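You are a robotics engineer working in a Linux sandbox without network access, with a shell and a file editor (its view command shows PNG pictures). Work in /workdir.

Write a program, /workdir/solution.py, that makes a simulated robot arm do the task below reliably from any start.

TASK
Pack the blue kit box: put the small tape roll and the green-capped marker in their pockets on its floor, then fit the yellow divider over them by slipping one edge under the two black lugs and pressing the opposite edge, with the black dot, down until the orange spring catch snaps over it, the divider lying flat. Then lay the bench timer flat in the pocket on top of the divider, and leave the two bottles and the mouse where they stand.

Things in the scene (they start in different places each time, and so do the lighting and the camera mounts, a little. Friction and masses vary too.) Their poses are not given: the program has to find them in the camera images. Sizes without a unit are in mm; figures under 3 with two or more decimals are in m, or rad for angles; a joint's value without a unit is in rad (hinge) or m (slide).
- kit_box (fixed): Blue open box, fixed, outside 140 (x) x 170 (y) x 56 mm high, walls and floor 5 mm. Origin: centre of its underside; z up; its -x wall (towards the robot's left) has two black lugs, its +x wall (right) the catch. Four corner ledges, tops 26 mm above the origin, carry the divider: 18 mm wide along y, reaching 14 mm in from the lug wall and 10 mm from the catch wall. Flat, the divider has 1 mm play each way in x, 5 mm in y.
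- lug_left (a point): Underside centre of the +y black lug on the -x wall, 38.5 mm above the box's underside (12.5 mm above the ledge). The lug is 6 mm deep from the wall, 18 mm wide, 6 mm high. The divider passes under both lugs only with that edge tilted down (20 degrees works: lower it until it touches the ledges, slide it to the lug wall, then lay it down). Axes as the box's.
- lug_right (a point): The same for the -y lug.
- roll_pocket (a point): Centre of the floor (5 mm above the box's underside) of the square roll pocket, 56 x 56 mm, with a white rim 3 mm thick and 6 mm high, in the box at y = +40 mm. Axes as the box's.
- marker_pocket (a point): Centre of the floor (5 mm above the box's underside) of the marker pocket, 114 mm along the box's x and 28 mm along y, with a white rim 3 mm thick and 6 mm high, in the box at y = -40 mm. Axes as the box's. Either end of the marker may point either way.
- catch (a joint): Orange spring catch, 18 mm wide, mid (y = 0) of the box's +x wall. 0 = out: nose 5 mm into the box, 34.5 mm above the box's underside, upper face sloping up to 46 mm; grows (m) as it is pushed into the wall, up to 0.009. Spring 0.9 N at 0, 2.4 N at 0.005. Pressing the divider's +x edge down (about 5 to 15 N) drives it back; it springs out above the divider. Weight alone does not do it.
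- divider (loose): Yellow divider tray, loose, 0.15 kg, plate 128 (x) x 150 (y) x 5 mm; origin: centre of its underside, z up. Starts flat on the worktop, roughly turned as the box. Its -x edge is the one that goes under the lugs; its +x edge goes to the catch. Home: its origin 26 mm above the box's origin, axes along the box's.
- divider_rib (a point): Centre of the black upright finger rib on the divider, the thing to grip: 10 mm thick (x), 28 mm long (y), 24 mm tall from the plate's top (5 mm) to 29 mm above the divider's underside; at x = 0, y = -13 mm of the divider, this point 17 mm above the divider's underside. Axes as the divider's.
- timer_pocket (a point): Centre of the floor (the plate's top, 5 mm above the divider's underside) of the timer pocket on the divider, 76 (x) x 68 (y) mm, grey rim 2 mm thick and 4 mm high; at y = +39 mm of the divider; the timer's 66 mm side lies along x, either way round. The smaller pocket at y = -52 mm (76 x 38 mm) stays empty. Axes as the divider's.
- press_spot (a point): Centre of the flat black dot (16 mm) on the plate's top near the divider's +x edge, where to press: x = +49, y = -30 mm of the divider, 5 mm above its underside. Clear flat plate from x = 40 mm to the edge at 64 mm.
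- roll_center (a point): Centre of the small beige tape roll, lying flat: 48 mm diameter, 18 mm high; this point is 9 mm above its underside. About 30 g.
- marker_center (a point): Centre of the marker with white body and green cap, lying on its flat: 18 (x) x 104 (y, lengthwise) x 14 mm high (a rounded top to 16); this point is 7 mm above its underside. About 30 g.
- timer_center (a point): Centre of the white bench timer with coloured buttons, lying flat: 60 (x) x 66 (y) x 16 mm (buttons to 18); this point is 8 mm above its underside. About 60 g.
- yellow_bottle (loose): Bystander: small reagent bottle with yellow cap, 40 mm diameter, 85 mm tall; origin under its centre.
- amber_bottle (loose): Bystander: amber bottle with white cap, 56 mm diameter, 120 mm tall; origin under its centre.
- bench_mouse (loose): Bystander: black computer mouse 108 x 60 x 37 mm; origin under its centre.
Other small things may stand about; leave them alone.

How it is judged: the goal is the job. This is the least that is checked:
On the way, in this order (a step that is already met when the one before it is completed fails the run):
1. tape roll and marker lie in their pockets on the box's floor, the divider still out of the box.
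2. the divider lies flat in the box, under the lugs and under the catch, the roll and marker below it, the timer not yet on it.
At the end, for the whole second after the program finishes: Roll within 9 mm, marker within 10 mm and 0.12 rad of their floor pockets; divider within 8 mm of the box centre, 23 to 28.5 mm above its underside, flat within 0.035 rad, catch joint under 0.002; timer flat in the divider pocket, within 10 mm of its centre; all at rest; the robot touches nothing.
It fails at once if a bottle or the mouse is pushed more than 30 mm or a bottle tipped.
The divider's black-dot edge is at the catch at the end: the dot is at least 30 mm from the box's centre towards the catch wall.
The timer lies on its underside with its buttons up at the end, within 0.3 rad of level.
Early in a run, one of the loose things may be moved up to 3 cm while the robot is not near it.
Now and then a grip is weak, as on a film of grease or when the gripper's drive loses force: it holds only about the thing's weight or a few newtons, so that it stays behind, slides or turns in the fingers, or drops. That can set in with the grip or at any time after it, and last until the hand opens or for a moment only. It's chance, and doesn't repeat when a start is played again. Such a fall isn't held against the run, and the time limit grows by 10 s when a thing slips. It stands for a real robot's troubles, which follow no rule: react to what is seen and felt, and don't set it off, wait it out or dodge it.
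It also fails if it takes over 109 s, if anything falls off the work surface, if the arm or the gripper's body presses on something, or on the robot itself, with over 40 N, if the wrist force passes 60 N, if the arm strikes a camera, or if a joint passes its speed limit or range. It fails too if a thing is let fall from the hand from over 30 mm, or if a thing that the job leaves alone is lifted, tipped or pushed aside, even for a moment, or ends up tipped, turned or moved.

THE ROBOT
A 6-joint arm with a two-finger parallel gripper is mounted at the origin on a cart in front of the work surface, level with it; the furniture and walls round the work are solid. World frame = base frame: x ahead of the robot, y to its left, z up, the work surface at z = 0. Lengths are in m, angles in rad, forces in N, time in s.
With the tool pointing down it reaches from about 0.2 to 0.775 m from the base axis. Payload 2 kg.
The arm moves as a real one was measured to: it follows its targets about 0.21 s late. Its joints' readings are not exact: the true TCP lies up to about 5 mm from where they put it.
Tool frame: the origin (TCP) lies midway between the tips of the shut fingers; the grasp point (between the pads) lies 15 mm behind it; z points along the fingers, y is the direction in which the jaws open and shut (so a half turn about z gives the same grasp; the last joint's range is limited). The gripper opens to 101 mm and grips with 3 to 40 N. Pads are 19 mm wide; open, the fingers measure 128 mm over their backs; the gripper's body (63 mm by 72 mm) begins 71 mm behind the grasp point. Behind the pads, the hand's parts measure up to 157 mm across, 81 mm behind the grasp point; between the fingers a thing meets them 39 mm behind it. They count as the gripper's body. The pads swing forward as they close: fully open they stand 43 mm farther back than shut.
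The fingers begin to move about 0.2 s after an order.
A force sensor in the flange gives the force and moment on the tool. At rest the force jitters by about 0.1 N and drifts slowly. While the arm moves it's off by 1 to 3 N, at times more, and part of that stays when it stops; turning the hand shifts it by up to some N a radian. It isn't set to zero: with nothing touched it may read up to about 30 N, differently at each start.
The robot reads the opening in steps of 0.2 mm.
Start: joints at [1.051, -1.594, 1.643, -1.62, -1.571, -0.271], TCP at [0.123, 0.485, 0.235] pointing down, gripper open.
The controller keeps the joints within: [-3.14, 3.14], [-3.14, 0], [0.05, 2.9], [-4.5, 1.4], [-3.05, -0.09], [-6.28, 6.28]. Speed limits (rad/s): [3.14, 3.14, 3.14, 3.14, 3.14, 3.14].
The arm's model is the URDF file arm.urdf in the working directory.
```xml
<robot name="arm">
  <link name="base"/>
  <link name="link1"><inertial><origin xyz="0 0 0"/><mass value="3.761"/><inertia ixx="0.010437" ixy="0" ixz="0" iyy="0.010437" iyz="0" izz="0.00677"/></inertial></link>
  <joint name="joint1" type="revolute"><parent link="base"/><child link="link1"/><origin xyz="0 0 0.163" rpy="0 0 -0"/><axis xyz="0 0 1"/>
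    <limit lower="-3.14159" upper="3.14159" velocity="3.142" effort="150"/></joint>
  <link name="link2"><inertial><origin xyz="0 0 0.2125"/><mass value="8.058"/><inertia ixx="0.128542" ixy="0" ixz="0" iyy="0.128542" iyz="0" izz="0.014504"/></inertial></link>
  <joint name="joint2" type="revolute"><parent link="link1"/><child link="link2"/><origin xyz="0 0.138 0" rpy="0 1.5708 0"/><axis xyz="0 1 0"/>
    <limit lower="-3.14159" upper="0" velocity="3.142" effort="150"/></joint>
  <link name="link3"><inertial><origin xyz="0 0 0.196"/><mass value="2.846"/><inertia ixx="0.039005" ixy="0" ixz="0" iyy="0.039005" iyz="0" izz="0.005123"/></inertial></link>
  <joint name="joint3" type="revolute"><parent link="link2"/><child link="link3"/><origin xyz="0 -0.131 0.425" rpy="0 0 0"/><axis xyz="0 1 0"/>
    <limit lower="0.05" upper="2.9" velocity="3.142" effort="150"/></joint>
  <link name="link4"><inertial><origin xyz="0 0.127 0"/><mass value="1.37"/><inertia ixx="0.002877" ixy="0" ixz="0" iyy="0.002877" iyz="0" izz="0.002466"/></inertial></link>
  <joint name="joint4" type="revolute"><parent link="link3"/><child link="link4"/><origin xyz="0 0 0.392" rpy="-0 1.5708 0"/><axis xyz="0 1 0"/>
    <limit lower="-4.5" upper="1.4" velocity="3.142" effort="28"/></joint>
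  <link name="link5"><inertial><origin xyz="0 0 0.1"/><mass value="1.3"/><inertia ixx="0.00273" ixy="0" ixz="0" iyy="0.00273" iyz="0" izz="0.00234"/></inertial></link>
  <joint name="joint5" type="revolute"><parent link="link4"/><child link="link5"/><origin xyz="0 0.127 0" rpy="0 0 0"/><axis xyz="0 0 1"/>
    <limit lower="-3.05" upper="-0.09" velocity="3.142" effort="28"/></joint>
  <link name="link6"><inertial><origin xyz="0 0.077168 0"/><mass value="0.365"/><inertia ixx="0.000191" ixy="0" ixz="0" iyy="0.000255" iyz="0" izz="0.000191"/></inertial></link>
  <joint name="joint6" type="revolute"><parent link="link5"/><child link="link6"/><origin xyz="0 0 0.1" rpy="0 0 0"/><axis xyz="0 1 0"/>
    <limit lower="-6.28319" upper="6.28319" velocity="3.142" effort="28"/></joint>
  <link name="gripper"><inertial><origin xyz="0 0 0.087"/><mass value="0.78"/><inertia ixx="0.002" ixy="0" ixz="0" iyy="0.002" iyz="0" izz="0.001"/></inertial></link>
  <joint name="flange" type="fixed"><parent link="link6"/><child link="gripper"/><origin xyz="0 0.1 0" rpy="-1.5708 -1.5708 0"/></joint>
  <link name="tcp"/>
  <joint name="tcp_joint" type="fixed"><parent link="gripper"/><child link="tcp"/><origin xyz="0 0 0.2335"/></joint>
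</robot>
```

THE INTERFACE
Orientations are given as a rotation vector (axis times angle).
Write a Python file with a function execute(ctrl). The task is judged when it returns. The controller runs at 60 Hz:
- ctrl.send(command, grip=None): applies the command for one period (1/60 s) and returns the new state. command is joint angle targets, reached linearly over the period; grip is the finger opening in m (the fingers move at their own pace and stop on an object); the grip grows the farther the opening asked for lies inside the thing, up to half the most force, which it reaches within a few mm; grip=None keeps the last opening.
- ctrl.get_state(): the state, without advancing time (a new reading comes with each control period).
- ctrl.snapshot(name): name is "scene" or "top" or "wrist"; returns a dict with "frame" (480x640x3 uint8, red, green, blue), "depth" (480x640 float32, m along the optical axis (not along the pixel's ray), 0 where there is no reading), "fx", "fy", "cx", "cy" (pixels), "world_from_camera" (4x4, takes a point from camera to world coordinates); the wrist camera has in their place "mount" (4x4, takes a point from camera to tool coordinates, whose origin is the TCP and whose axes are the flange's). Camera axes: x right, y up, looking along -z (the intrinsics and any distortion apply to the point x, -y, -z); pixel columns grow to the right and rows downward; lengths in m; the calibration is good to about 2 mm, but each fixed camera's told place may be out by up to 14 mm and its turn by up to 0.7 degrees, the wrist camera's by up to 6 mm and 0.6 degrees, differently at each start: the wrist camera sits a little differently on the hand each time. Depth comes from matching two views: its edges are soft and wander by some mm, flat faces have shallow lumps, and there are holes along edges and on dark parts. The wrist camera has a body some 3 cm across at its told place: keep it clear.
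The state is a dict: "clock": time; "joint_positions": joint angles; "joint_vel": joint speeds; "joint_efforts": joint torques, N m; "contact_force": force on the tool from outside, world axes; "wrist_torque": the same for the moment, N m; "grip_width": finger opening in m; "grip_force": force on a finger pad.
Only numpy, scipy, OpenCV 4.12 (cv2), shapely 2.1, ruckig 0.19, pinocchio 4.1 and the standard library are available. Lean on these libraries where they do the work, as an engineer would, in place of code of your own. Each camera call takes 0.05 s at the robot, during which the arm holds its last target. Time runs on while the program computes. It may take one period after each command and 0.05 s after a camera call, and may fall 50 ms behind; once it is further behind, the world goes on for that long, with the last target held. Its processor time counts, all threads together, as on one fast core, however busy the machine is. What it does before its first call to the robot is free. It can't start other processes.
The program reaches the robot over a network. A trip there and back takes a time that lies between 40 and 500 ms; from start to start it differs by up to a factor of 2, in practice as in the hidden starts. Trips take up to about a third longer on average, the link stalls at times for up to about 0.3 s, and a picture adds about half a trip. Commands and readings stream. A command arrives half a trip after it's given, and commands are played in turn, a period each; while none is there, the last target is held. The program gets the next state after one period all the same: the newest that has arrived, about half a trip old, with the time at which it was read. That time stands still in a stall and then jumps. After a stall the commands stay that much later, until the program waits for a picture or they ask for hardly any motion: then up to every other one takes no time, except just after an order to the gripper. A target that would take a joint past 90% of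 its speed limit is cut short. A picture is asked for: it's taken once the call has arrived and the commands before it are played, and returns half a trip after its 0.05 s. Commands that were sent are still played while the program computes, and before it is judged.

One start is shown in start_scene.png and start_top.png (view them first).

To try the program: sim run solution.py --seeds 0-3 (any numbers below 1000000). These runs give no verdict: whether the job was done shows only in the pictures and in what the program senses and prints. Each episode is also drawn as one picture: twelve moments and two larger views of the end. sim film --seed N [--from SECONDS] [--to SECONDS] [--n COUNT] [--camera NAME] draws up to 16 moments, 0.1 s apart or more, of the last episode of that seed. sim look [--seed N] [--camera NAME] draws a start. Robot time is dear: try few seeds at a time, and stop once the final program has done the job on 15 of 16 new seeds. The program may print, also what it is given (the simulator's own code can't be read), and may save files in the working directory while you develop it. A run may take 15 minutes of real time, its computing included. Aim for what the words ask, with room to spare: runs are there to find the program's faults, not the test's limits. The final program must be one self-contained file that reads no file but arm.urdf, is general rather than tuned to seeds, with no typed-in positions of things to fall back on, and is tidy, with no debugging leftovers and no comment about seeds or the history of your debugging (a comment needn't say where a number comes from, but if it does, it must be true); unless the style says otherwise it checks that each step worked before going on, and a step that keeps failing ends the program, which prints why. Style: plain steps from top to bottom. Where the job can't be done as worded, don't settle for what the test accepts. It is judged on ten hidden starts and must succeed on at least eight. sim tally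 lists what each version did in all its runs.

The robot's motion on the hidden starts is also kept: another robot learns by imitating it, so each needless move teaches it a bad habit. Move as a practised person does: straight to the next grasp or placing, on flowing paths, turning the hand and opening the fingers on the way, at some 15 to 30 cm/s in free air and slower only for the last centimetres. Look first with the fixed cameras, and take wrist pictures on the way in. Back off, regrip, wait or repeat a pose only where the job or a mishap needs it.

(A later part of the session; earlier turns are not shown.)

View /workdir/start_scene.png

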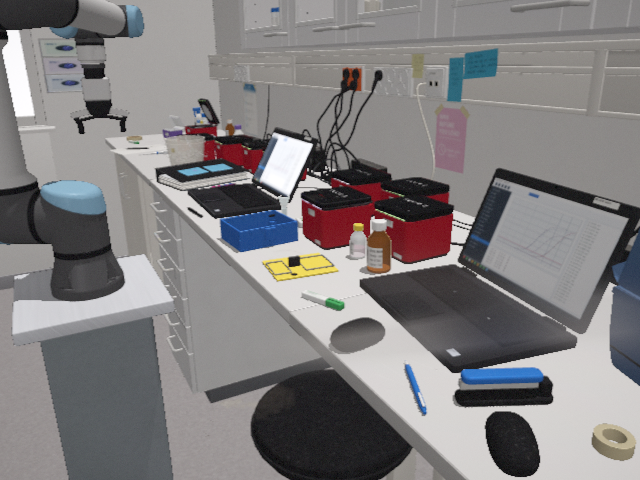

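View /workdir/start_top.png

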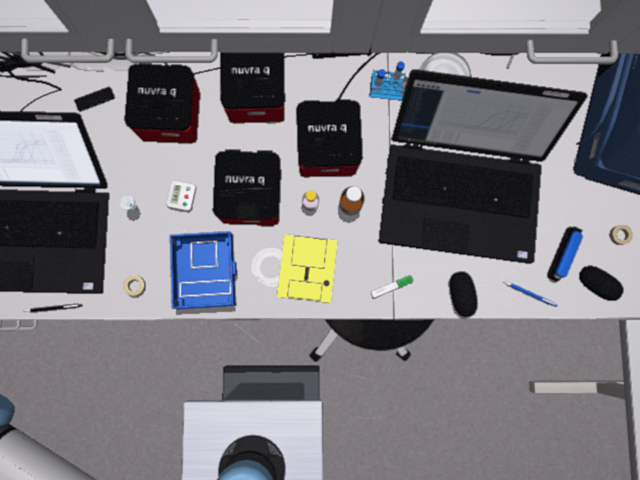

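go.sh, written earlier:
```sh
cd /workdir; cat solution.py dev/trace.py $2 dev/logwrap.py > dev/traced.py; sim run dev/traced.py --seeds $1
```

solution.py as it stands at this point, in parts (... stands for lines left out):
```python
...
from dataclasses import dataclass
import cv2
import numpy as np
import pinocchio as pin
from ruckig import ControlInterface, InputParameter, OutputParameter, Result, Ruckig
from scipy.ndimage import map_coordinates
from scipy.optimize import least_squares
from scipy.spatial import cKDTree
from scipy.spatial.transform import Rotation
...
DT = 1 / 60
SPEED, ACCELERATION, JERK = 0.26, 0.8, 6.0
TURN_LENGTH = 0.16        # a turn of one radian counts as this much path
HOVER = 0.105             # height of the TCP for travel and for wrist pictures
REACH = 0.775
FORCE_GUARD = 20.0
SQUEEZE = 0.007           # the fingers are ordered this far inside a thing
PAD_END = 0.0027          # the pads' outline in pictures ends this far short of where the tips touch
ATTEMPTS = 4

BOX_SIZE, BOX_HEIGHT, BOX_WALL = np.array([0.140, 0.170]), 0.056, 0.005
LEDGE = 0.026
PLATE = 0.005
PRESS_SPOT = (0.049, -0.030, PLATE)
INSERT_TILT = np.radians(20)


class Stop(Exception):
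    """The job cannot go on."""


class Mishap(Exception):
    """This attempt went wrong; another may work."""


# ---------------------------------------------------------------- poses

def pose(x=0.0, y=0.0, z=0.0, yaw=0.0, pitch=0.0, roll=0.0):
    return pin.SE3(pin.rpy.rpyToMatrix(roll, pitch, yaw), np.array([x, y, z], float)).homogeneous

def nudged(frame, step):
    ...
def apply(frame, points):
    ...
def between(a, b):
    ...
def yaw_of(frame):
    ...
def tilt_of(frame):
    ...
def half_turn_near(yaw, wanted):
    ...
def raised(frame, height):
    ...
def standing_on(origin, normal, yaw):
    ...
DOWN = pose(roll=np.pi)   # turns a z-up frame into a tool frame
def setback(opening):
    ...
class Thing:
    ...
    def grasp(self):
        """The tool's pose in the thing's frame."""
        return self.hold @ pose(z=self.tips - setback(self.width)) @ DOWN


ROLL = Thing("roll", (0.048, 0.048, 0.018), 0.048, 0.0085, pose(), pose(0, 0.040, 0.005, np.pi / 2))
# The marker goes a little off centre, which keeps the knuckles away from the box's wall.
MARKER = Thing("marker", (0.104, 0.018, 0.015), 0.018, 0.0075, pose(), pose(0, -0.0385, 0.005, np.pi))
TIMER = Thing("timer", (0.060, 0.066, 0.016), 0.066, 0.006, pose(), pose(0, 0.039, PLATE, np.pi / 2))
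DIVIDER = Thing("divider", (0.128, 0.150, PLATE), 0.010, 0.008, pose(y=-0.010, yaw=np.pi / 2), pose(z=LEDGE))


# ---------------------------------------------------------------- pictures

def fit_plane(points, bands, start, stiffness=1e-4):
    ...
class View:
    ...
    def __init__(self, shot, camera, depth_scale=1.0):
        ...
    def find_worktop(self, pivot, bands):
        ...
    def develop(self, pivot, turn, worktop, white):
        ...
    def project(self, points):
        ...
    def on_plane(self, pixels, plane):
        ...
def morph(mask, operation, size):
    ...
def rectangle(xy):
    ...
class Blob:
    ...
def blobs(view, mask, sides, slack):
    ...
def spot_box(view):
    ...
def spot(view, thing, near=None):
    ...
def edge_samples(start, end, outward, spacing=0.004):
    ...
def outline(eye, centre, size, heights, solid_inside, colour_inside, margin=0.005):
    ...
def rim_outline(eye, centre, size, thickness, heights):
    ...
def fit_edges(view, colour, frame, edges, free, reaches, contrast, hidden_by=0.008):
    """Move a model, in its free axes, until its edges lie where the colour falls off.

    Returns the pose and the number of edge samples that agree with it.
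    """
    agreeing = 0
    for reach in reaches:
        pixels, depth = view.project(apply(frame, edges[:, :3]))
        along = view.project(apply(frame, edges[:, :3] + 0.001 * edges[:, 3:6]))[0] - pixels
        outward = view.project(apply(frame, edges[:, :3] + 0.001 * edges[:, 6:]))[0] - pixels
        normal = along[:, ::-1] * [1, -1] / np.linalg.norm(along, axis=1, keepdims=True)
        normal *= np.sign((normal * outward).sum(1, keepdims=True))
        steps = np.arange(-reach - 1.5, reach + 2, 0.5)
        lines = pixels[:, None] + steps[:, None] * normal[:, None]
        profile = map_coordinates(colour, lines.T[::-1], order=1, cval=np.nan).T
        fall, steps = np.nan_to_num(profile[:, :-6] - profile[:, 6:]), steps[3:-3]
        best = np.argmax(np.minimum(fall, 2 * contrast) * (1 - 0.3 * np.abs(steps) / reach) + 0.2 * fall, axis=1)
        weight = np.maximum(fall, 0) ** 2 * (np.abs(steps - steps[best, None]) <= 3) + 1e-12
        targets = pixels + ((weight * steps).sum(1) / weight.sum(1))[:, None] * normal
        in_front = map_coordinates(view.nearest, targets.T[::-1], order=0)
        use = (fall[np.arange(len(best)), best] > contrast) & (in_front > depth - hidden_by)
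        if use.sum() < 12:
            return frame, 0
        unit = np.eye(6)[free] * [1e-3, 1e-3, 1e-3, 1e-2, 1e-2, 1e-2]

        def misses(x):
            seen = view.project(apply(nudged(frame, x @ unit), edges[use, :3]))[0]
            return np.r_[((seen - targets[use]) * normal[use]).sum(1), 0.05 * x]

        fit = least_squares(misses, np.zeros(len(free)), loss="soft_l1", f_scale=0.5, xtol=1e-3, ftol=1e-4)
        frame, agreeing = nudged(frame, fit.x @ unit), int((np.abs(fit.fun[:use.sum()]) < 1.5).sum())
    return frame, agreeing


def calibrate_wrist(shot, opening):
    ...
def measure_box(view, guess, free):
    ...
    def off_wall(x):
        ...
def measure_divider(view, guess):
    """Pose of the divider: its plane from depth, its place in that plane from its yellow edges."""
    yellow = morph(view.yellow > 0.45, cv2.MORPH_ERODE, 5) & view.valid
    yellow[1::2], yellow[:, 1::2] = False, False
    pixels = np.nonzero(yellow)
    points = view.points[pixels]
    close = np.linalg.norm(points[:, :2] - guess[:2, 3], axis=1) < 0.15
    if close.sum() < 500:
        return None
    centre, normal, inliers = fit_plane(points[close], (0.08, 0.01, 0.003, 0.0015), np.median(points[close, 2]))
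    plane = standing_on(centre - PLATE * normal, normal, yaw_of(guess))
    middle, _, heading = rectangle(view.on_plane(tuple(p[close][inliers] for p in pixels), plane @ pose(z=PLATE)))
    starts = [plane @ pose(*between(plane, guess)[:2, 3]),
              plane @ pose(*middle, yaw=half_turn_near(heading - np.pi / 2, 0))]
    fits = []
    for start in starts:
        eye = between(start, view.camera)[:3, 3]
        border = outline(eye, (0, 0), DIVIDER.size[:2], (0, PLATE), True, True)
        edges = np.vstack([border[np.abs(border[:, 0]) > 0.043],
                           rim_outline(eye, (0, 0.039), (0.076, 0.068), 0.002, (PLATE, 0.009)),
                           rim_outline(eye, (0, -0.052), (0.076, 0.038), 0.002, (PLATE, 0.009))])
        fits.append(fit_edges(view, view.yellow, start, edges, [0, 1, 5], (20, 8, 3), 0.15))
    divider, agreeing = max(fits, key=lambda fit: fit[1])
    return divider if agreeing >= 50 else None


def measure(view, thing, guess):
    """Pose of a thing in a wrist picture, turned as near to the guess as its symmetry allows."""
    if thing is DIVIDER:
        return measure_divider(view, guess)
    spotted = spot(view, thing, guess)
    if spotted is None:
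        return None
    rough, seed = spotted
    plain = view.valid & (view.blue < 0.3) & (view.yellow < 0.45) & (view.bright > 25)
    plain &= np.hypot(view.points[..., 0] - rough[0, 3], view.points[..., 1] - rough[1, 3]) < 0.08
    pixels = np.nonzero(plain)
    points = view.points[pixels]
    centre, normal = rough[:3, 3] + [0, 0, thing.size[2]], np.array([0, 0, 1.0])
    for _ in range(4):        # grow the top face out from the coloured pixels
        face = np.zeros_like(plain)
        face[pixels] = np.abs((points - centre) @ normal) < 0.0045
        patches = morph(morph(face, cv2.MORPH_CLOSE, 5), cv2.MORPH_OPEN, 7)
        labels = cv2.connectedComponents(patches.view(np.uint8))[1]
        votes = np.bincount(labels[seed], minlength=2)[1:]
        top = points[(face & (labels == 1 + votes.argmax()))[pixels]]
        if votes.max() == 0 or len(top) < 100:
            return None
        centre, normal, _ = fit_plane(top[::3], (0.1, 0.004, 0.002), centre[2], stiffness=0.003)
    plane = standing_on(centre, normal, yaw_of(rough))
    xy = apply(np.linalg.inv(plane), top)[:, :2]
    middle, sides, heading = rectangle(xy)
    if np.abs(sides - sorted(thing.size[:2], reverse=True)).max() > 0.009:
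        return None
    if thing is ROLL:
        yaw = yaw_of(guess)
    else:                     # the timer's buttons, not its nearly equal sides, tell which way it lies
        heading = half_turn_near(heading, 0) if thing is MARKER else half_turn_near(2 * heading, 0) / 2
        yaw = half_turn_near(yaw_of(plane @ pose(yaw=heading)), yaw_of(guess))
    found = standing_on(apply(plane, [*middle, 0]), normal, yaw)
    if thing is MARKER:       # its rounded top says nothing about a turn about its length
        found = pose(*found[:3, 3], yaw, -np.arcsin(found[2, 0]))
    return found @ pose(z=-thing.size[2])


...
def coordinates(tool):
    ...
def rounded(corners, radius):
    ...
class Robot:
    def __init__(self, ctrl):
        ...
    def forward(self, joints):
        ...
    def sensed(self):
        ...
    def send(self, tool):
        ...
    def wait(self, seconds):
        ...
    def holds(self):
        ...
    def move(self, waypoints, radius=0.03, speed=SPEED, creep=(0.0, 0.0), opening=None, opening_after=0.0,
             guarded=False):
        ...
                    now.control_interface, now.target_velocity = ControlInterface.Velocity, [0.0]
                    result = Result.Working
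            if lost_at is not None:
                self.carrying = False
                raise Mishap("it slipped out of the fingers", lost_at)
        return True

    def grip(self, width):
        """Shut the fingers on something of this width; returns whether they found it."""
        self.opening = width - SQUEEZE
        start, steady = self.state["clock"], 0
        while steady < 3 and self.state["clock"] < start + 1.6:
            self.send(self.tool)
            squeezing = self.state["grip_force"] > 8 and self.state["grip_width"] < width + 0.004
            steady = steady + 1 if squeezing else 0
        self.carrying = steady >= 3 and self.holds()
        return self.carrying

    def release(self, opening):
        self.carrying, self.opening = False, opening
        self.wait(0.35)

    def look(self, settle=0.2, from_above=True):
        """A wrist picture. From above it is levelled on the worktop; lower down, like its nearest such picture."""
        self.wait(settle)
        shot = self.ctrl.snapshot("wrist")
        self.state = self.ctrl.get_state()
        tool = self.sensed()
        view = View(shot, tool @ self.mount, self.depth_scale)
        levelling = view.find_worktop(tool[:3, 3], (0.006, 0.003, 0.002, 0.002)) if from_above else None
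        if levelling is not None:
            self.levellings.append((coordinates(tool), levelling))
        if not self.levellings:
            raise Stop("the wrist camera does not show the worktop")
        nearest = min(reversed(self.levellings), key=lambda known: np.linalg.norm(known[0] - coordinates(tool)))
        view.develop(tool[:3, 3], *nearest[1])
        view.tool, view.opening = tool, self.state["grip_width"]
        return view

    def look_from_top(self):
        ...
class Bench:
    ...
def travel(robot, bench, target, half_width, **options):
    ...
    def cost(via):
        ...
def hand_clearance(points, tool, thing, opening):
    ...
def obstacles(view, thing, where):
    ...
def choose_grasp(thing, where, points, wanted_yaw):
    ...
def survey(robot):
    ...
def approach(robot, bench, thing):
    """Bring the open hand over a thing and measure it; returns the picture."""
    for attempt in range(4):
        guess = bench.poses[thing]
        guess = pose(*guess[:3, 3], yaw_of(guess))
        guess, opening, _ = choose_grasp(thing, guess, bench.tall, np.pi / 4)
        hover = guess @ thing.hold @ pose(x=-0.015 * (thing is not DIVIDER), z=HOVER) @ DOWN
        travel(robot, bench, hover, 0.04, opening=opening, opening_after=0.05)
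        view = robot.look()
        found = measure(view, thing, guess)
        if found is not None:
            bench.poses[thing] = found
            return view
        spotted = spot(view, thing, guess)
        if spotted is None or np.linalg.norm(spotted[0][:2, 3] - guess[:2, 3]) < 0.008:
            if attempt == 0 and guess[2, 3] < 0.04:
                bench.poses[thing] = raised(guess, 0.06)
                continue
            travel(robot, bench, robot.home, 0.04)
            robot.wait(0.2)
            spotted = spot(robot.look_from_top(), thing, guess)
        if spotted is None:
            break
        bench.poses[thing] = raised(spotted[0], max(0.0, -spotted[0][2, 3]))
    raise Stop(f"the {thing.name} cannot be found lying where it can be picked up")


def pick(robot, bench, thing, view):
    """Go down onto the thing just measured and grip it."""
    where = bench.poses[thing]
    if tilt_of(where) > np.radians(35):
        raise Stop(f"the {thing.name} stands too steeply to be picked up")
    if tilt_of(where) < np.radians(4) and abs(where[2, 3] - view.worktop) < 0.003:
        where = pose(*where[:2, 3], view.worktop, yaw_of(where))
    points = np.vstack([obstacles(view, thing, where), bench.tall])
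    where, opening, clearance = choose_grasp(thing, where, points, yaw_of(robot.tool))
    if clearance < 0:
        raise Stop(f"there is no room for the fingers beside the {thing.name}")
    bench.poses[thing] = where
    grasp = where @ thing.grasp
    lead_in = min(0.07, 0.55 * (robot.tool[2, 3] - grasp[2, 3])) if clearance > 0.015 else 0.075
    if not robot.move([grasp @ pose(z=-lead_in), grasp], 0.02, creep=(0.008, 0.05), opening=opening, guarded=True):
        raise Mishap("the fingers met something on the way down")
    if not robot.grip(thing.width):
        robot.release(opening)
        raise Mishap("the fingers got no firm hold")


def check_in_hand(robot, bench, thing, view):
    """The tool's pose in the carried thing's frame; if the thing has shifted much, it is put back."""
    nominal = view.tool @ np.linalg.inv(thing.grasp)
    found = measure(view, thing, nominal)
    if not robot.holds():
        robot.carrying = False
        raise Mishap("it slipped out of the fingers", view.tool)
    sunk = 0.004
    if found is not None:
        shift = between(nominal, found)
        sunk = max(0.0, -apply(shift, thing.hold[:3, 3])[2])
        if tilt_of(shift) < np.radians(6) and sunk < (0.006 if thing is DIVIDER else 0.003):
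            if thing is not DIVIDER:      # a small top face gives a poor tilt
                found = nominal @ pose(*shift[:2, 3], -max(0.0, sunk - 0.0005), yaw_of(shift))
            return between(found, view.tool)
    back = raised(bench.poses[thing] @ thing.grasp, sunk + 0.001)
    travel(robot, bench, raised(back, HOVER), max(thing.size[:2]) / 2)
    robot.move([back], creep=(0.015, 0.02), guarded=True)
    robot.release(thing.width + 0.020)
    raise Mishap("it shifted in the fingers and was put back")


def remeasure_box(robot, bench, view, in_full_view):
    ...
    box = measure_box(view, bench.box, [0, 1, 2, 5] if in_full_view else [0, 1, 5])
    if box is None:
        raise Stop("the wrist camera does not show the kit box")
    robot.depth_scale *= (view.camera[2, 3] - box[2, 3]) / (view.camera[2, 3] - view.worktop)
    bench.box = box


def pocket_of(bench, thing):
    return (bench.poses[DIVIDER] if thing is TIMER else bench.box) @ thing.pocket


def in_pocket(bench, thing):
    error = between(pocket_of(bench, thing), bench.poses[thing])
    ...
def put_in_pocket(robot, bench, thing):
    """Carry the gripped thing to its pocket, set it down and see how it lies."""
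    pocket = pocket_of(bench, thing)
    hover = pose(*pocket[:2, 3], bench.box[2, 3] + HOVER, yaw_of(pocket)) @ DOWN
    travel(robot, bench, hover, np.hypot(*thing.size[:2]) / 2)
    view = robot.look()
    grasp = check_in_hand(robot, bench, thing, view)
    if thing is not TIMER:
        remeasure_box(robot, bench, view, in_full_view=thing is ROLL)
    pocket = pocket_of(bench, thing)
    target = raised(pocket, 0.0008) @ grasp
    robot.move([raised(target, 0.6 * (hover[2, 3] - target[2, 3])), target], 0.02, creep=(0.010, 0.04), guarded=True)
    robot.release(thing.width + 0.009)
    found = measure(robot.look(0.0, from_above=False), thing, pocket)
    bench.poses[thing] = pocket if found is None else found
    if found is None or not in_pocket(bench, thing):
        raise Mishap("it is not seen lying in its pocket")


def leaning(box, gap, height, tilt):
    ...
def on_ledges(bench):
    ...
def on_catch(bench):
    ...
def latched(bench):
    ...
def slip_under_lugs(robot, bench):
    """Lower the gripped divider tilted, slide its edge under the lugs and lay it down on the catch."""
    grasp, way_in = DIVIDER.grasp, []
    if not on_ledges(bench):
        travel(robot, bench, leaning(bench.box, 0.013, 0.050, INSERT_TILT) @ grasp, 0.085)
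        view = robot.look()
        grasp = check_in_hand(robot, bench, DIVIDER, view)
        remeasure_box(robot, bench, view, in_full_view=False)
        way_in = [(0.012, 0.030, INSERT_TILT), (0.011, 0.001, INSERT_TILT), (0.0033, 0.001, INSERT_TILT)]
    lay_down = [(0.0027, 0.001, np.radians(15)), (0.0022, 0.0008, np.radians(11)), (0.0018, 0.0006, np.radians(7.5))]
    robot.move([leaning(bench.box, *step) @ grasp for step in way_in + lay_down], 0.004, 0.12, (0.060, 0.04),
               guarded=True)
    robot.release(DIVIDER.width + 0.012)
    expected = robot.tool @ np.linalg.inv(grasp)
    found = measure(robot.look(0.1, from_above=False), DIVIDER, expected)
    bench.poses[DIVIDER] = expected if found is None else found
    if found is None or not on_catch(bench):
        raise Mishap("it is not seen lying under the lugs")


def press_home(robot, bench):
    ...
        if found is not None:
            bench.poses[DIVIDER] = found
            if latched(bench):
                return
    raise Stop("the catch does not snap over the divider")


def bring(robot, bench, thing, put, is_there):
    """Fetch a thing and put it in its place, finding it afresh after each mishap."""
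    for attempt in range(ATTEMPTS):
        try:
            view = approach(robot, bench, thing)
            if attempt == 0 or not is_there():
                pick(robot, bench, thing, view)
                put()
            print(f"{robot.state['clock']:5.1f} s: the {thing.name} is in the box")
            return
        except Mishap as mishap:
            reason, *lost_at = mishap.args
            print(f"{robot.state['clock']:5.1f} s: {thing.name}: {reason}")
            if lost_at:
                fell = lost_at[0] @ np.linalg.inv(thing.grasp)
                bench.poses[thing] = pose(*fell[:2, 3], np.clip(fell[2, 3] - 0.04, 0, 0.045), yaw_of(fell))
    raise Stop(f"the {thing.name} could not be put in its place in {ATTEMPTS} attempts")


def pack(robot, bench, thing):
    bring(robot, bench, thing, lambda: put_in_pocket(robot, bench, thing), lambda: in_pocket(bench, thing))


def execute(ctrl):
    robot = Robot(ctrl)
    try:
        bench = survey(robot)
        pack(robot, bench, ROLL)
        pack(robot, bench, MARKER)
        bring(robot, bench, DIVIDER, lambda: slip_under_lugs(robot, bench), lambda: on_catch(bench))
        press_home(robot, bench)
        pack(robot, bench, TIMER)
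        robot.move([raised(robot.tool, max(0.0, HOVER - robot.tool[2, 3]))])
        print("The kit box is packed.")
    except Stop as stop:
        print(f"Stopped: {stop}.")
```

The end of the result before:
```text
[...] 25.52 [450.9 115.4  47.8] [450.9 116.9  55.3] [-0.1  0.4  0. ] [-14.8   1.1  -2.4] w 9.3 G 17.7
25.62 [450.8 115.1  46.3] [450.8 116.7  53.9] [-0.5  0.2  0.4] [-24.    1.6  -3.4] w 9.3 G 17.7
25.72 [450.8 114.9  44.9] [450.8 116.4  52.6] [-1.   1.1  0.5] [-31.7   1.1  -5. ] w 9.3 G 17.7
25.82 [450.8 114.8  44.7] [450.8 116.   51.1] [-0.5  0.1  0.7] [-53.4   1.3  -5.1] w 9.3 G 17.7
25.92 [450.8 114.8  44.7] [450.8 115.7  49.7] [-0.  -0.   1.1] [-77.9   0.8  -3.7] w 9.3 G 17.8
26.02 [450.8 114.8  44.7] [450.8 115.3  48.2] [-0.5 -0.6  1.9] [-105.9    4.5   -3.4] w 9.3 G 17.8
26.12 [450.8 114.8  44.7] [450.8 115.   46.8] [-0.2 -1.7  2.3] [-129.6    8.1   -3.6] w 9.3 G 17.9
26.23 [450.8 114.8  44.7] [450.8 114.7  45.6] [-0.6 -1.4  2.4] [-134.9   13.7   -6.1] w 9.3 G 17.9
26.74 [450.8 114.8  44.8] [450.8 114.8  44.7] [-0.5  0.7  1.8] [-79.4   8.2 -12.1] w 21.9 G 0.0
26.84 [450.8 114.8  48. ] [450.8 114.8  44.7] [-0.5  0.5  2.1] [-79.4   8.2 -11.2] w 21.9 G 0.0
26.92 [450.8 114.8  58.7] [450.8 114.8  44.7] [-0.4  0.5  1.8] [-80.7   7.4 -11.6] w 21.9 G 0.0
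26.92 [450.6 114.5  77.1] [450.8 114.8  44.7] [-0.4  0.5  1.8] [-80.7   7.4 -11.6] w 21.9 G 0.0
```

```bash
cd /workdir; cat > dev/ed.py <<'E'
s=open('solution.py').read()
def rep(a,b):
    global s
    assert s.count(a)==1,(s.count(a),a); s=s.replace(a,b)
def cut(a,b,new):
    global s
    assert s.count(a)==1 and s.count(b)==1,(a,b); s=s[:s.index(a)]+new+s[s.index(b):]
def save(): open('solution.py','w').write(s)
E
python3 - <<'E'
exec(open('dev/ed.py').read())
rep("PRESS_SPOT = (0.049, -0.030, PLATE)","PRESS_SPOT = (0.052, -0.030, PLATE)      # on the dot, with the pads midway between the rim and the wall")
rep("(0.104, 0.018, 0.015)","(0.104, 0.018, 0.0135)")
rep('''    middle, sides, heading = rectangle(xy)
    if np.abs''','''    middle, sides, heading = rectangle(xy)
    if thing is MARKER:
        length = np.linalg.eigh(np.cov(xy.T))[1][:, 1]
        heading = np.arctan2(length[1], length[0])
    if np.abs''')
rep("def look(self, settle=0.2,","def look(self, settle=0.22,")
rep('''        tool = self.sensed()
        view = View''','''        # The picture is a little older than the reading: the arm then had about twice as far left to settle.
        tool = self.forward(self.joints + 2 * np.clip(self.state["joint_positions"] - self.joints, -0.01, 0.01))
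        view = View''')
rep("        view.tool, view.opening = tool, self.state[\"grip_width\"]\n","        view.tool = tool\n")
cut('''    def grip(self, width):''','''    def release(self''','''    def grip(self, width):
        """Shut the fingers on something of this width; returns whether they hold it firmly."""
        self.opening = width - SQUEEZE
        deadline = self.state["clock"] + 1.6
        while self.state["clock"] < deadline and not self.carrying:
            self.send(self.tool)
            if self.state["grip_width"] < width + 0.004:
                deadline = min(deadline, self.state["clock"] + 0.25)
                self.carrying = self.state["grip_force"] > 10 and self.holds()
        return self.carrying

''')
rep("        self.wait(0.35)\n","        self.wait(0.3)\n")
rep('''    if not robot.grip(thing.width):
        robot.release(opening)
        raise Mishap("the fingers got no firm hold")
''','''    for _ in range(2):
        if robot.grip(thing.width):
            return
        felt_it = robot.holds()
        robot.release(opening)
        if not felt_it:
            break
        print(f"{robot.state['clock']:5.1f} s: {thing.name}: the grip is weak")
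        robot.wait(0.3)
    raise Mishap("the fingers got no firm hold")
''')
rep('''            if thing is not DIVIDER:      # a small top face gives a poor tilt
                found = nominal @ pose(*shift[:2, 3], -max(0.0, sunk - 0.0005), yaw_of(shift))''','''            if thing is not DIVIDER:      # the jaws centre it and square it up
                found = nominal @ pose(x=shift[0, 3], z=-max(0.0, sunk - 0.0005))''')
rep('''    if thing is not TIMER:
        remeasure_box(robot, bench, view, in_full_view=thing is ROLL)
''','''    remeasure_box(robot, bench, view, in_full_view=thing is ROLL)
    if thing is TIMER:
        remeasure_divider(bench, view)
''')
rep('''def pocket_of(''','''def remeasure_divider(bench, view):
    """Measure the divider afresh, and return whether it was seen."""
    found = measure(view, DIVIDER, bench.poses[DIVIDER])
    if found is not None:
        bench.poses[DIVIDER] = found
    return found is not None


def pocket_of(''')
rep('''        view = robot.look()
        grasp = check_in_hand(robot, bench, DIVIDER, view)''','''        view = robot.look(settle=0.35)
        grasp = check_in_hand(robot, bench, DIVIDER, view)''')
cut('''    expected = robot.tool @ np.linalg.inv(grasp)''','''def bring(''','''    bench.poses[DIVIDER] = robot.tool @ np.linalg.inv(grasp)


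def press_home(robot, bench):
    """Press on the black dot with the shut fingers, turned edgewise to the wall, until the catch snaps."""
    def fingers_at(point):
        return pose(*point, yaw_of(bench.box) + np.pi) @ DOWN

    above_dot = apply(bench.box, [*PRESS_SPOT[:2], HOVER])
    travel(robot, bench, fingers_at(above_dot), 0.02, opening=0.0, opening_after=0.04)
    view = robot.look()
    remeasure_box(robot, bench, view, in_full_view=False)
    if not remeasure_divider(bench, view) or not on_catch(bench):
        raise Mishap("it is not seen lying under the lugs")
    dot = apply(bench.poses[DIVIDER], PRESS_SPOT)
    # The catch snaps while the plate is still 3 mm short of the ledges, so the fingers need not drive it onto them.
    for short in (0.0013, 0.0004, -0.0004):
        pressed = fingers_at([*dot[:2], bench.box[2, 3] + LEDGE + PLATE + short])
        stroke = dot[2] + 0.003 - pressed[2, 3]
        robot.move([raised(pressed, min(0.04, robot.tool[2, 3] - pressed[2, 3])), pressed], 0.02,
                   creep=(stroke, 0.012), guarded=True)
        if remeasure_divider(bench, robot.look(from_above=False)) and latched(bench):
            return
    raise Stop("the catch does not snap over the divider")


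''')
cut('''def bring(''','''def execute(''','''def pack(robot, bench, thing):
    """Put the roll, the marker or the timer in its pocket."""
    view = approach(robot, bench, thing)
    if not in_pocket(bench, thing):
        pick(robot, bench, thing, view)
        put_in_pocket(robot, bench, thing)


def fit(robot, bench, divider):
    """Put the divider under the lugs and the catch."""
    view = approach(robot, bench, divider)
    if not on_catch(bench):
        pick(robot, bench, divider, view)
        slip_under_lugs(robot, bench)
    press_home(robot, bench)


def until_done(step, robot, bench, thing):
    """Do a step, starting it afresh from where the thing then lies after each mishap."""
    for _ in range(ATTEMPTS):
        try:
            step(robot, bench, thing)
            print(f"{robot.state['clock']:5.1f} s: the {thing.name} is in its place")
            return
        except Mishap as mishap:
            print(f"{robot.state['clock']:5.1f} s: {thing.name}: {mishap}")
            if mishap.lost_at is not None:
                fell = mishap.lost_at @ np.linalg.inv(thing.grasp)
                bench.poses[thing] = pose(*fell[:2, 3], np.clip(fell[2, 3] - 0.04, 0, 0.045), yaw_of(fell))
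    raise Stop(f"the {thing.name} could not be put in its place in {ATTEMPTS} attempts")


''')
cut('''        pack(robot, bench, ROLL)''','''        robot.move([raised(robot.tool, max(0.0, HOVER''','''        until_done(pack, robot, bench, ROLL)
        until_done(pack, robot, bench, MARKER)
        until_done(fit, robot, bench, DIVIDER)
        until_done(pack, robot, bench, TIMER)
''')
rep('''another may work."""
''','''another may work. lost_at is where the tool was if it lost a thing."""

    def __init__(self, reason, lost_at=None):
        super().__init__(reason)
        self.lost_at = lost_at
''')
s=s.replace("fit = least_squares(misses","solved = least_squares(misses").replace("fit.x @ unit), int((np.abs(fit.fun","solved.x @ unit), int((np.abs(solved.fun").replace("key=lambda fit: fit[1]","key=lambda result: result[1]")
save()
E
cat >> dev/logwrap.py <<'E'
        Fz=np.array([l[2]['contact_force'] for l in L.log]);d=np.linalg.norm(Fz[20:]-Fz[:-20],axis=1);T=np.array([l[2]['clock'] for l in L.log[20:]])
        print('force jumps',[(int(t),int(d[T.astype(int)==t].max())) for t in np.unique(T[d>12].astype(int))])
E
bash dev/go.sh 1-4
```

```text
seed 1: ran (74.7 s, 0.25 s of it while the program computed)
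  peaks (forces smoothed over 0.04 s; joint_speed as a share of its limit): {'wrist_N': 10.32, 'joint_speed': 0.57}
  printed:
        scale 1.0000
        roll vs guess [  5.  -10.    3.1   0.   -0.   -0. ] in box [-274.   209.     3.1  128.8   -0.    -0. ]
        roll vs guess [ 1.3 -0.5 -0.6  0.  -0.   0. ] in box [ -0.9  41.2 103.   90.1  -0.    0. ]
        box [ 456.6 -120.4    2.5  -83.8    0.     0. ] top 3.31 scale 1.0030
        roll vs guess [-1.9  0.9  0.   0.  -0.2  0. ] in box [-0.9 38.1  5.  90.  -0.2  0. ]
      9.7 s: the roll is in its place
        marker vs guess [ -5.9 -13.3   2.1   0.1   1.4   0. ] in box [219.8 -60.2  -0.3 156.8   1.4   0. ]
        marker vs guess [ 0.   0.4 -0.4  0.1  1.3 -0. ] in box [   0.7  -38.9   98.5 -180.     1.3    0. ]
        box [ 457.7 -120.9    2.4  -83.7    0.     0. ] top 2.37 scale 1.0030
        marker vs guess [-0.7  0.1 -0.1 -0.   1.4  0. ] in box [  0.7 -38.6   4.9 180.    1.4   0. ]
     17.4 s: the marker is in its place
        divider vs guess [ 2.9 11.5  2.5 -0.4  0.   0.1] in box [-254.3   29.8    0.1   -7.7    0.     0.1]
        divider vs guess [-0.4  0.9 -0.2  0.1  0.2 -0.1] in box [  7.3   0.6  97.3   0.1 -19.7  -0.2]
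        box [ 457.1 -119.5    2.2  -83.9    0.     0. ] top 2.24 scale 1.0030
        box [ 457.4 -121.     2.5  -83.7    0.     0. ] top 2.49 scale 1.0030
        divider vs guess [ 0.3 -0.5 -3.6  0.2  3.   0. ] in box [-0.5 -0.6 31.2  0.  -4.5 -0. ]
        divider vs guess [-0.4  0.6 -4.9 -0.2  4.5 -0. ] in box [-0.5 -0.  26.3 -0.2 -0.  -0. ]
     30.6 s: the divider is in its place
        timer vs guess [ -7.  -10.7   2.6   1.6   0.5   0. ] in box [-411.1  -14.5    0.1 -179.4    0.5    0. ]
        timer vs guess None in box None
     42.4 s: timer: it shifted in the fingers and was put back
        timer vs guess [-1.2  1.5  0.6 -1.7  0.5  0.1] in box [-409.9  -15.9    0.6  178.9    0.5    0.1]
        timer vs guess None in box None
     52.7 s: timer: it shifted in the fingers and was put back
        timer vs guess [-0.6  1.5 -0.1 -1.2  0.3  0.3] in box [-409.3  -17.4    0.3  177.8    0.3    0.3]
        timer vs guess None in box None
     63.0 s: timer: it shifted in the fingers and was put back
        timer vs guess [-0.1  1.6  0.2 -1.6  0.4  0.2] in box [-409.2  -19.     0.4  176.1    0.4    0.2]
        timer vs guess None in box None
     73.2 s: timer: it shifted in the fingers and was put back
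    Stopped: the timer could not be put in its place in 4 attempts.
    /workdir/data/run_26141.pkl
    force jumps [(5, 17), (13, 19), (22, 12), (35, 14), (45, 26), (55, 25), (56, 12), (65, 13), (66, 14)]
seed 2: ran (46.6 s, 0.12 s of it while the program computed)
  peaks (forces smoothed over 0.04 s; joint_speed as a share of its limit): {'wrist_N': 8.69, 'joint_speed': 0.57}
  printed:
        scale 1.0028
        roll vs guess [ 2.6  4.1  2.9  0.  -0.2  0. ] in box [-95.1 171.1   2.9 140.8  -0.2   0. ]
        roll vs guess [ 0.1 -0.3 -0.3  0.  -0.6 -0.3] in box [ -0.2  40.8 103.4  90.3  -0.6  -0.3]
        box [454.4 111.5   2.2 -95.6   0.    0. ] top 3.02 scale 1.0056
        roll vs guess [-0.4 -0.1  0.2  0.  -0.3  0. ] in box [ 0.1 39.6  5.2 90.  -0.3  0. ]
      9.3 s: the roll is in its place
        marker vs guess [-1.5  2.7  2.1  5.7  1.4  0. ] in box [ 452.2    7.2   -0.2 -152.2    1.4    0. ]
     15.4 s: marker: it slipped out of the fingers
        marker vs guess [-0.4  0.6  1.8  0.4  1.6 -0. ] in box [ 452.7    6.8   -0.4 -151.7    1.6    0. ]
        marker vs guess [-1.  -0.2 -0.3 -0.1  1.8 -0. ] in box [   4.3  -37.9   98.7 -179.8    1.8    0. ]
        box [456.7 112.6   2.1 -95.4   0.    0. ] top 2.12 scale 1.0056
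        marker vs guess [-0.6 -0.1 -0.   0.   1.5 -0. ] in box [   0.6  -38.4    5.  -180.     1.5    0. ]
     23.1 s: the marker is in its place
        divider vs guess [-30.1   5.9   2.3   0.    0.    0. ] in box [193.4  32.6   0.2  -0.8   0.    0. ]
        divider vs guess [-0.1  0.7 -0.1  0.2 -0.2  0. ] in box [  8.5   0.6  97.5   0.3 -20.1  -0.1]
        box [455.7 112.9   1.9 -95.4   0.    0. ] top 1.87 scale 1.0056
        box [456.  110.9   2.3 -94.9   0.    0. ] top 2.29 scale 1.0056
        divider vs guess [ 0.6 -0.5 -3.8  0.5  3.2 -0. ] in box [-0.6 -1.  30.8  0.  -4.3 -0.1]
        divider vs guess [-0.7  1.1 -4.7 -0.5  4.2  0. ] in box [-1.   0.1 26.1 -0.5 -0.1 -0. ]
     36.2 s: the divider is in its place
        timer vs guess [4.  2.5 2.4 3.8 0.4 0.1] in box [-168.4  -57.1    0.1 -178.7    0.4    0.1]
        timer vs guess [-0.9 -0.1  0.2 -1.1  0.5 -0.3] in box [ -1.3  37.8 112.6  88.9   0.6  -0.3]
        box [455.6 111.3   2.3 -95.7   0.    0. ] top 2.26 scale 1.0056
        divider vs guess [-0.1 -1.   0.6 -0.2 -0.  -0.5] in box [-0.8 -0.4 26.7  0.1 -0.1 -0.5]
        timer vs guess [-0.4 -0.2  0.4 -0.2 -0.1  0.1] in box [-0.6 38.3 31.8 89.8  0.4 -0. ]
     44.4 s: the timer is in its place
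    The kit box is packed.
    /workdir/data/run_6642.pkl
    force jumps [(18, 19), (27, 12)]
seed 3: ran (40.94 s, 0.19 s of it while the program computed)
  peaks (forces smoothed over 0.04 s; joint_speed as a share of its limit): {'wrist_N': 9.06, 'joint_speed': 0.57}
  printed:
        scale 1.0092
        roll vs guess [ 1.2  0.7  2.2  0.  -0.3 -0.2] in box [-402.3  -46.8    2.2  133.8   -0.3   -0.2]
        roll vs guess [ 0.1 -0.  -0.3  0.  -0.2 -0.2] in box [ -1.1  39.8 103.3  90.1  -0.2  -0.2]
        box [ 453.3 -120.     2.1  -89.2    0.     0. ] top 2.70 scale 1.0115
        roll vs guess [-0.5  0.8  0.3  0.  -0.1 -0. ] in box [-0.8 39.5  5.3 90.  -0.1 -0. ]
      8.9 s: the roll is in its place
        marker vs guess [-5.1 -0.3  1.8  0.4  1.5  0. ] in box [201.8 -41.3  -0.3 169.3   1.5   0. ]
        marker vs guess [ 0.7 -0.1 -0.2  0.   1.5 -0. ] in box [  1.1 -38.4  98.8 180.    1.5  -0. ]
        box [ 454.4 -120.8    2.   -89.     0.     0. ] top 1.96 scale 1.0115
        marker vs guess [-1.5  0.4  0.2 -0.1  1.5  0. ] in box [  1.5 -38.9   5.2 179.9   1.5  -0. ]
     16.5 s: the marker is in its place
        divider vs guess [-2.6 -0.1  2.  -0.3 -0.  -0.1] in box [-230.9    2.8    0.1   -6.    -0.    -0.1]
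        divider vs guess [-0.3  1.   0.1 -0.1  0.1 -0.2] in box [  7.3   0.7  97.5  -0.1 -19.8  -0.2]
        box [ 453.9 -119.2    1.9  -89.2    0.     0. ] top 1.85 scale 1.0115
        box [ 454.2 -120.8    1.9  -88.9    0.     0. ] top 1.92 scale 1.0115
        divider vs guess [ 0.5 -0.1 -3.8  0.3  3.2  0. ] in box [-0.5 -0.5 31.2 -0.  -4.3 -0. ]
        divider vs guess [-0.4  0.6 -4.6 -0.2  4.4  0. ] in box [-0.5  0.2 26.6 -0.2  0.   0. ]
     29.4 s: the divider is in its place
        timer vs guess [-1.8  0.2  2.7 -2.5  0.3  0. ] in box [-309.   188.3    0.7  163.1    0.3    0. ]
        timer vs guess [ 0.4 -0.1  0.4  1.7  0.6 -0.3] in box [ -1.4  39.3 112.8  91.7   0.6  -0.3]
        box [ 453.2 -119.9    2.   -89.     0.     0. ] top 2.03 scale 1.0115
        divider vs guess [-1.3 -1.4  0.1  0.1 -0.  -0.3] in box [-0.8 -0.2 26.6 -0.   0.  -0.3]
        timer vs guess [-0.7  0.3  0.4  1.7  0.1 -0.1] in box [-1.  38.  31.8 91.7  0.4 -0.1]
     38.7 s: the timer is in its place
    The kit box is packed.
    /workdir/data/run_81162.pkl
    force jumps [(4, 19), (12, 20), (13, 20), (20, 25), (21, 12)]
seed 4: ran (47.71 s, 0.16 s of it while the program computed)
  peaks (forces smoothed over 0.04 s; joint_speed as a share of its limit): {'wrist_N': 11.1, 'joint_speed': 0.57}
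  printed:
        scale 1.0084
        roll vs guess [ 3.8 -0.3  3.2  0.  -0.4 -0. ] in box [-79.2 177.3   3.2 141.4  -0.4  -0. ]
        roll vs guess [ 1.2 -0.2 -0.6 -0.  -0.4 -0.5] in box [ -0.1  41.8 103.1  90.2  -0.4  -0.5]
        box [464.9 119.4   2.1 -95.9   0.    0. ] top 2.94 scale 1.0113
        roll vs guess [-0.9 -0.2  0.2  0.  -0.2  0.1] in box [ 0.2 39.1  5.2 90.  -0.2  0.1]
      9.6 s: the roll is in its place
        marker vs guess [-12.6  -6.3   1.9   0.5   1.4  -0. ] in box [ 430.7    1.7   -0.2 -152.     1.4    0. ]
        marker vs guess [ 0.2  0.7 -0.3  0.1  1.8 -0. ] in box [   0.8  -39.1   98.4 -179.9    1.8    0. ]
        box [466.8 119.    2.2 -95.6   0.    0. ] top 2.17 scale 1.0113
        marker vs guess [-0.9  0.1 -0.1  0.1  1.3  0. ] in box [   0.9  -38.6    4.9 -179.9    1.3    0. ]
     19.3 s: the marker is in its place
        divider vs guess [ 3.3  6.9  2.2  0.2  0.  -0.1] in box [240.7  17.9   0.1   0.9   0.   -0.1]
     24.8 s: divider: it slipped out of the fingers
        divider vs guess [ 0.4  0.1  2.   0.   0.  -0. ] in box [241.1  18.   -0.1   0.9   0.   -0. ]
        divider vs guess [-0.2  0.7  0.2 -0.  -0.2 -0.1] in box [  8.1   0.5  97.7  -0.  -20.2  -0.1]
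        box [465.8 120.4   1.8 -95.9   0.    0. ] top 1.77 scale 1.0113
        box [466.4 118.6   2.3 -95.2   0.    0. ] top 2.25 scale 1.0113
        divider vs guess [ 0.7 -0.2 -3.   0.5  2.6  0. ] in box [-0.4 -1.  31.6 -0.1 -4.9 -0. ]
        divider vs guess [-0.7  1.  -5.3 -0.5  4.9  0. ] in box [-0.6  0.  26.3 -0.6 -0.   0. ]
     37.1 s: the divider is in its place
        timer vs guess [-1.  -1.7  2.1  5.3  0.3  0.1] in box [-167.3  -71.7   -0.1 -166.5    0.3    0.1]
        timer vs guess [-2.5  3.6  0.2 -2.   0.6 -0.5] in box [ -4.6  36.  112.7  87.9   0.7  -0.5]
        box [465.7 119.3   2.2 -95.9   0.    0. ] top 2.21 scale 1.0113
        divider vs guess [-0.5 -1.6  0.2  0.   0.1 -0.2] in box [-0.6 -0.9 26.5  0.2  0.1 -0.2]
        timer vs guess [-0.5  0.2  0.3 -2.7  0.3 -0.2] in box [-0.9 37.6 31.7 87.5  0.5 -0.1]
     45.4 s: the timer is in its place
    The kit box is packed.
    /workdir/data/run_201346.pkl
    force jumps [(5, 15), (14, 21), (23, 23), (27, 25), (28, 18), (40, 12), (41, 13)]
seed 1 drawn, picture: /workdir/pics/film_23_1.png
seed 2 drawn, picture: /workdir/pics/film_23_2.png
seed 3 drawn, picture: /workdir/pics/film_23_3.png
seed 4 drawn, picture: /workdir/pics/film_23_4.png
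4 run
```

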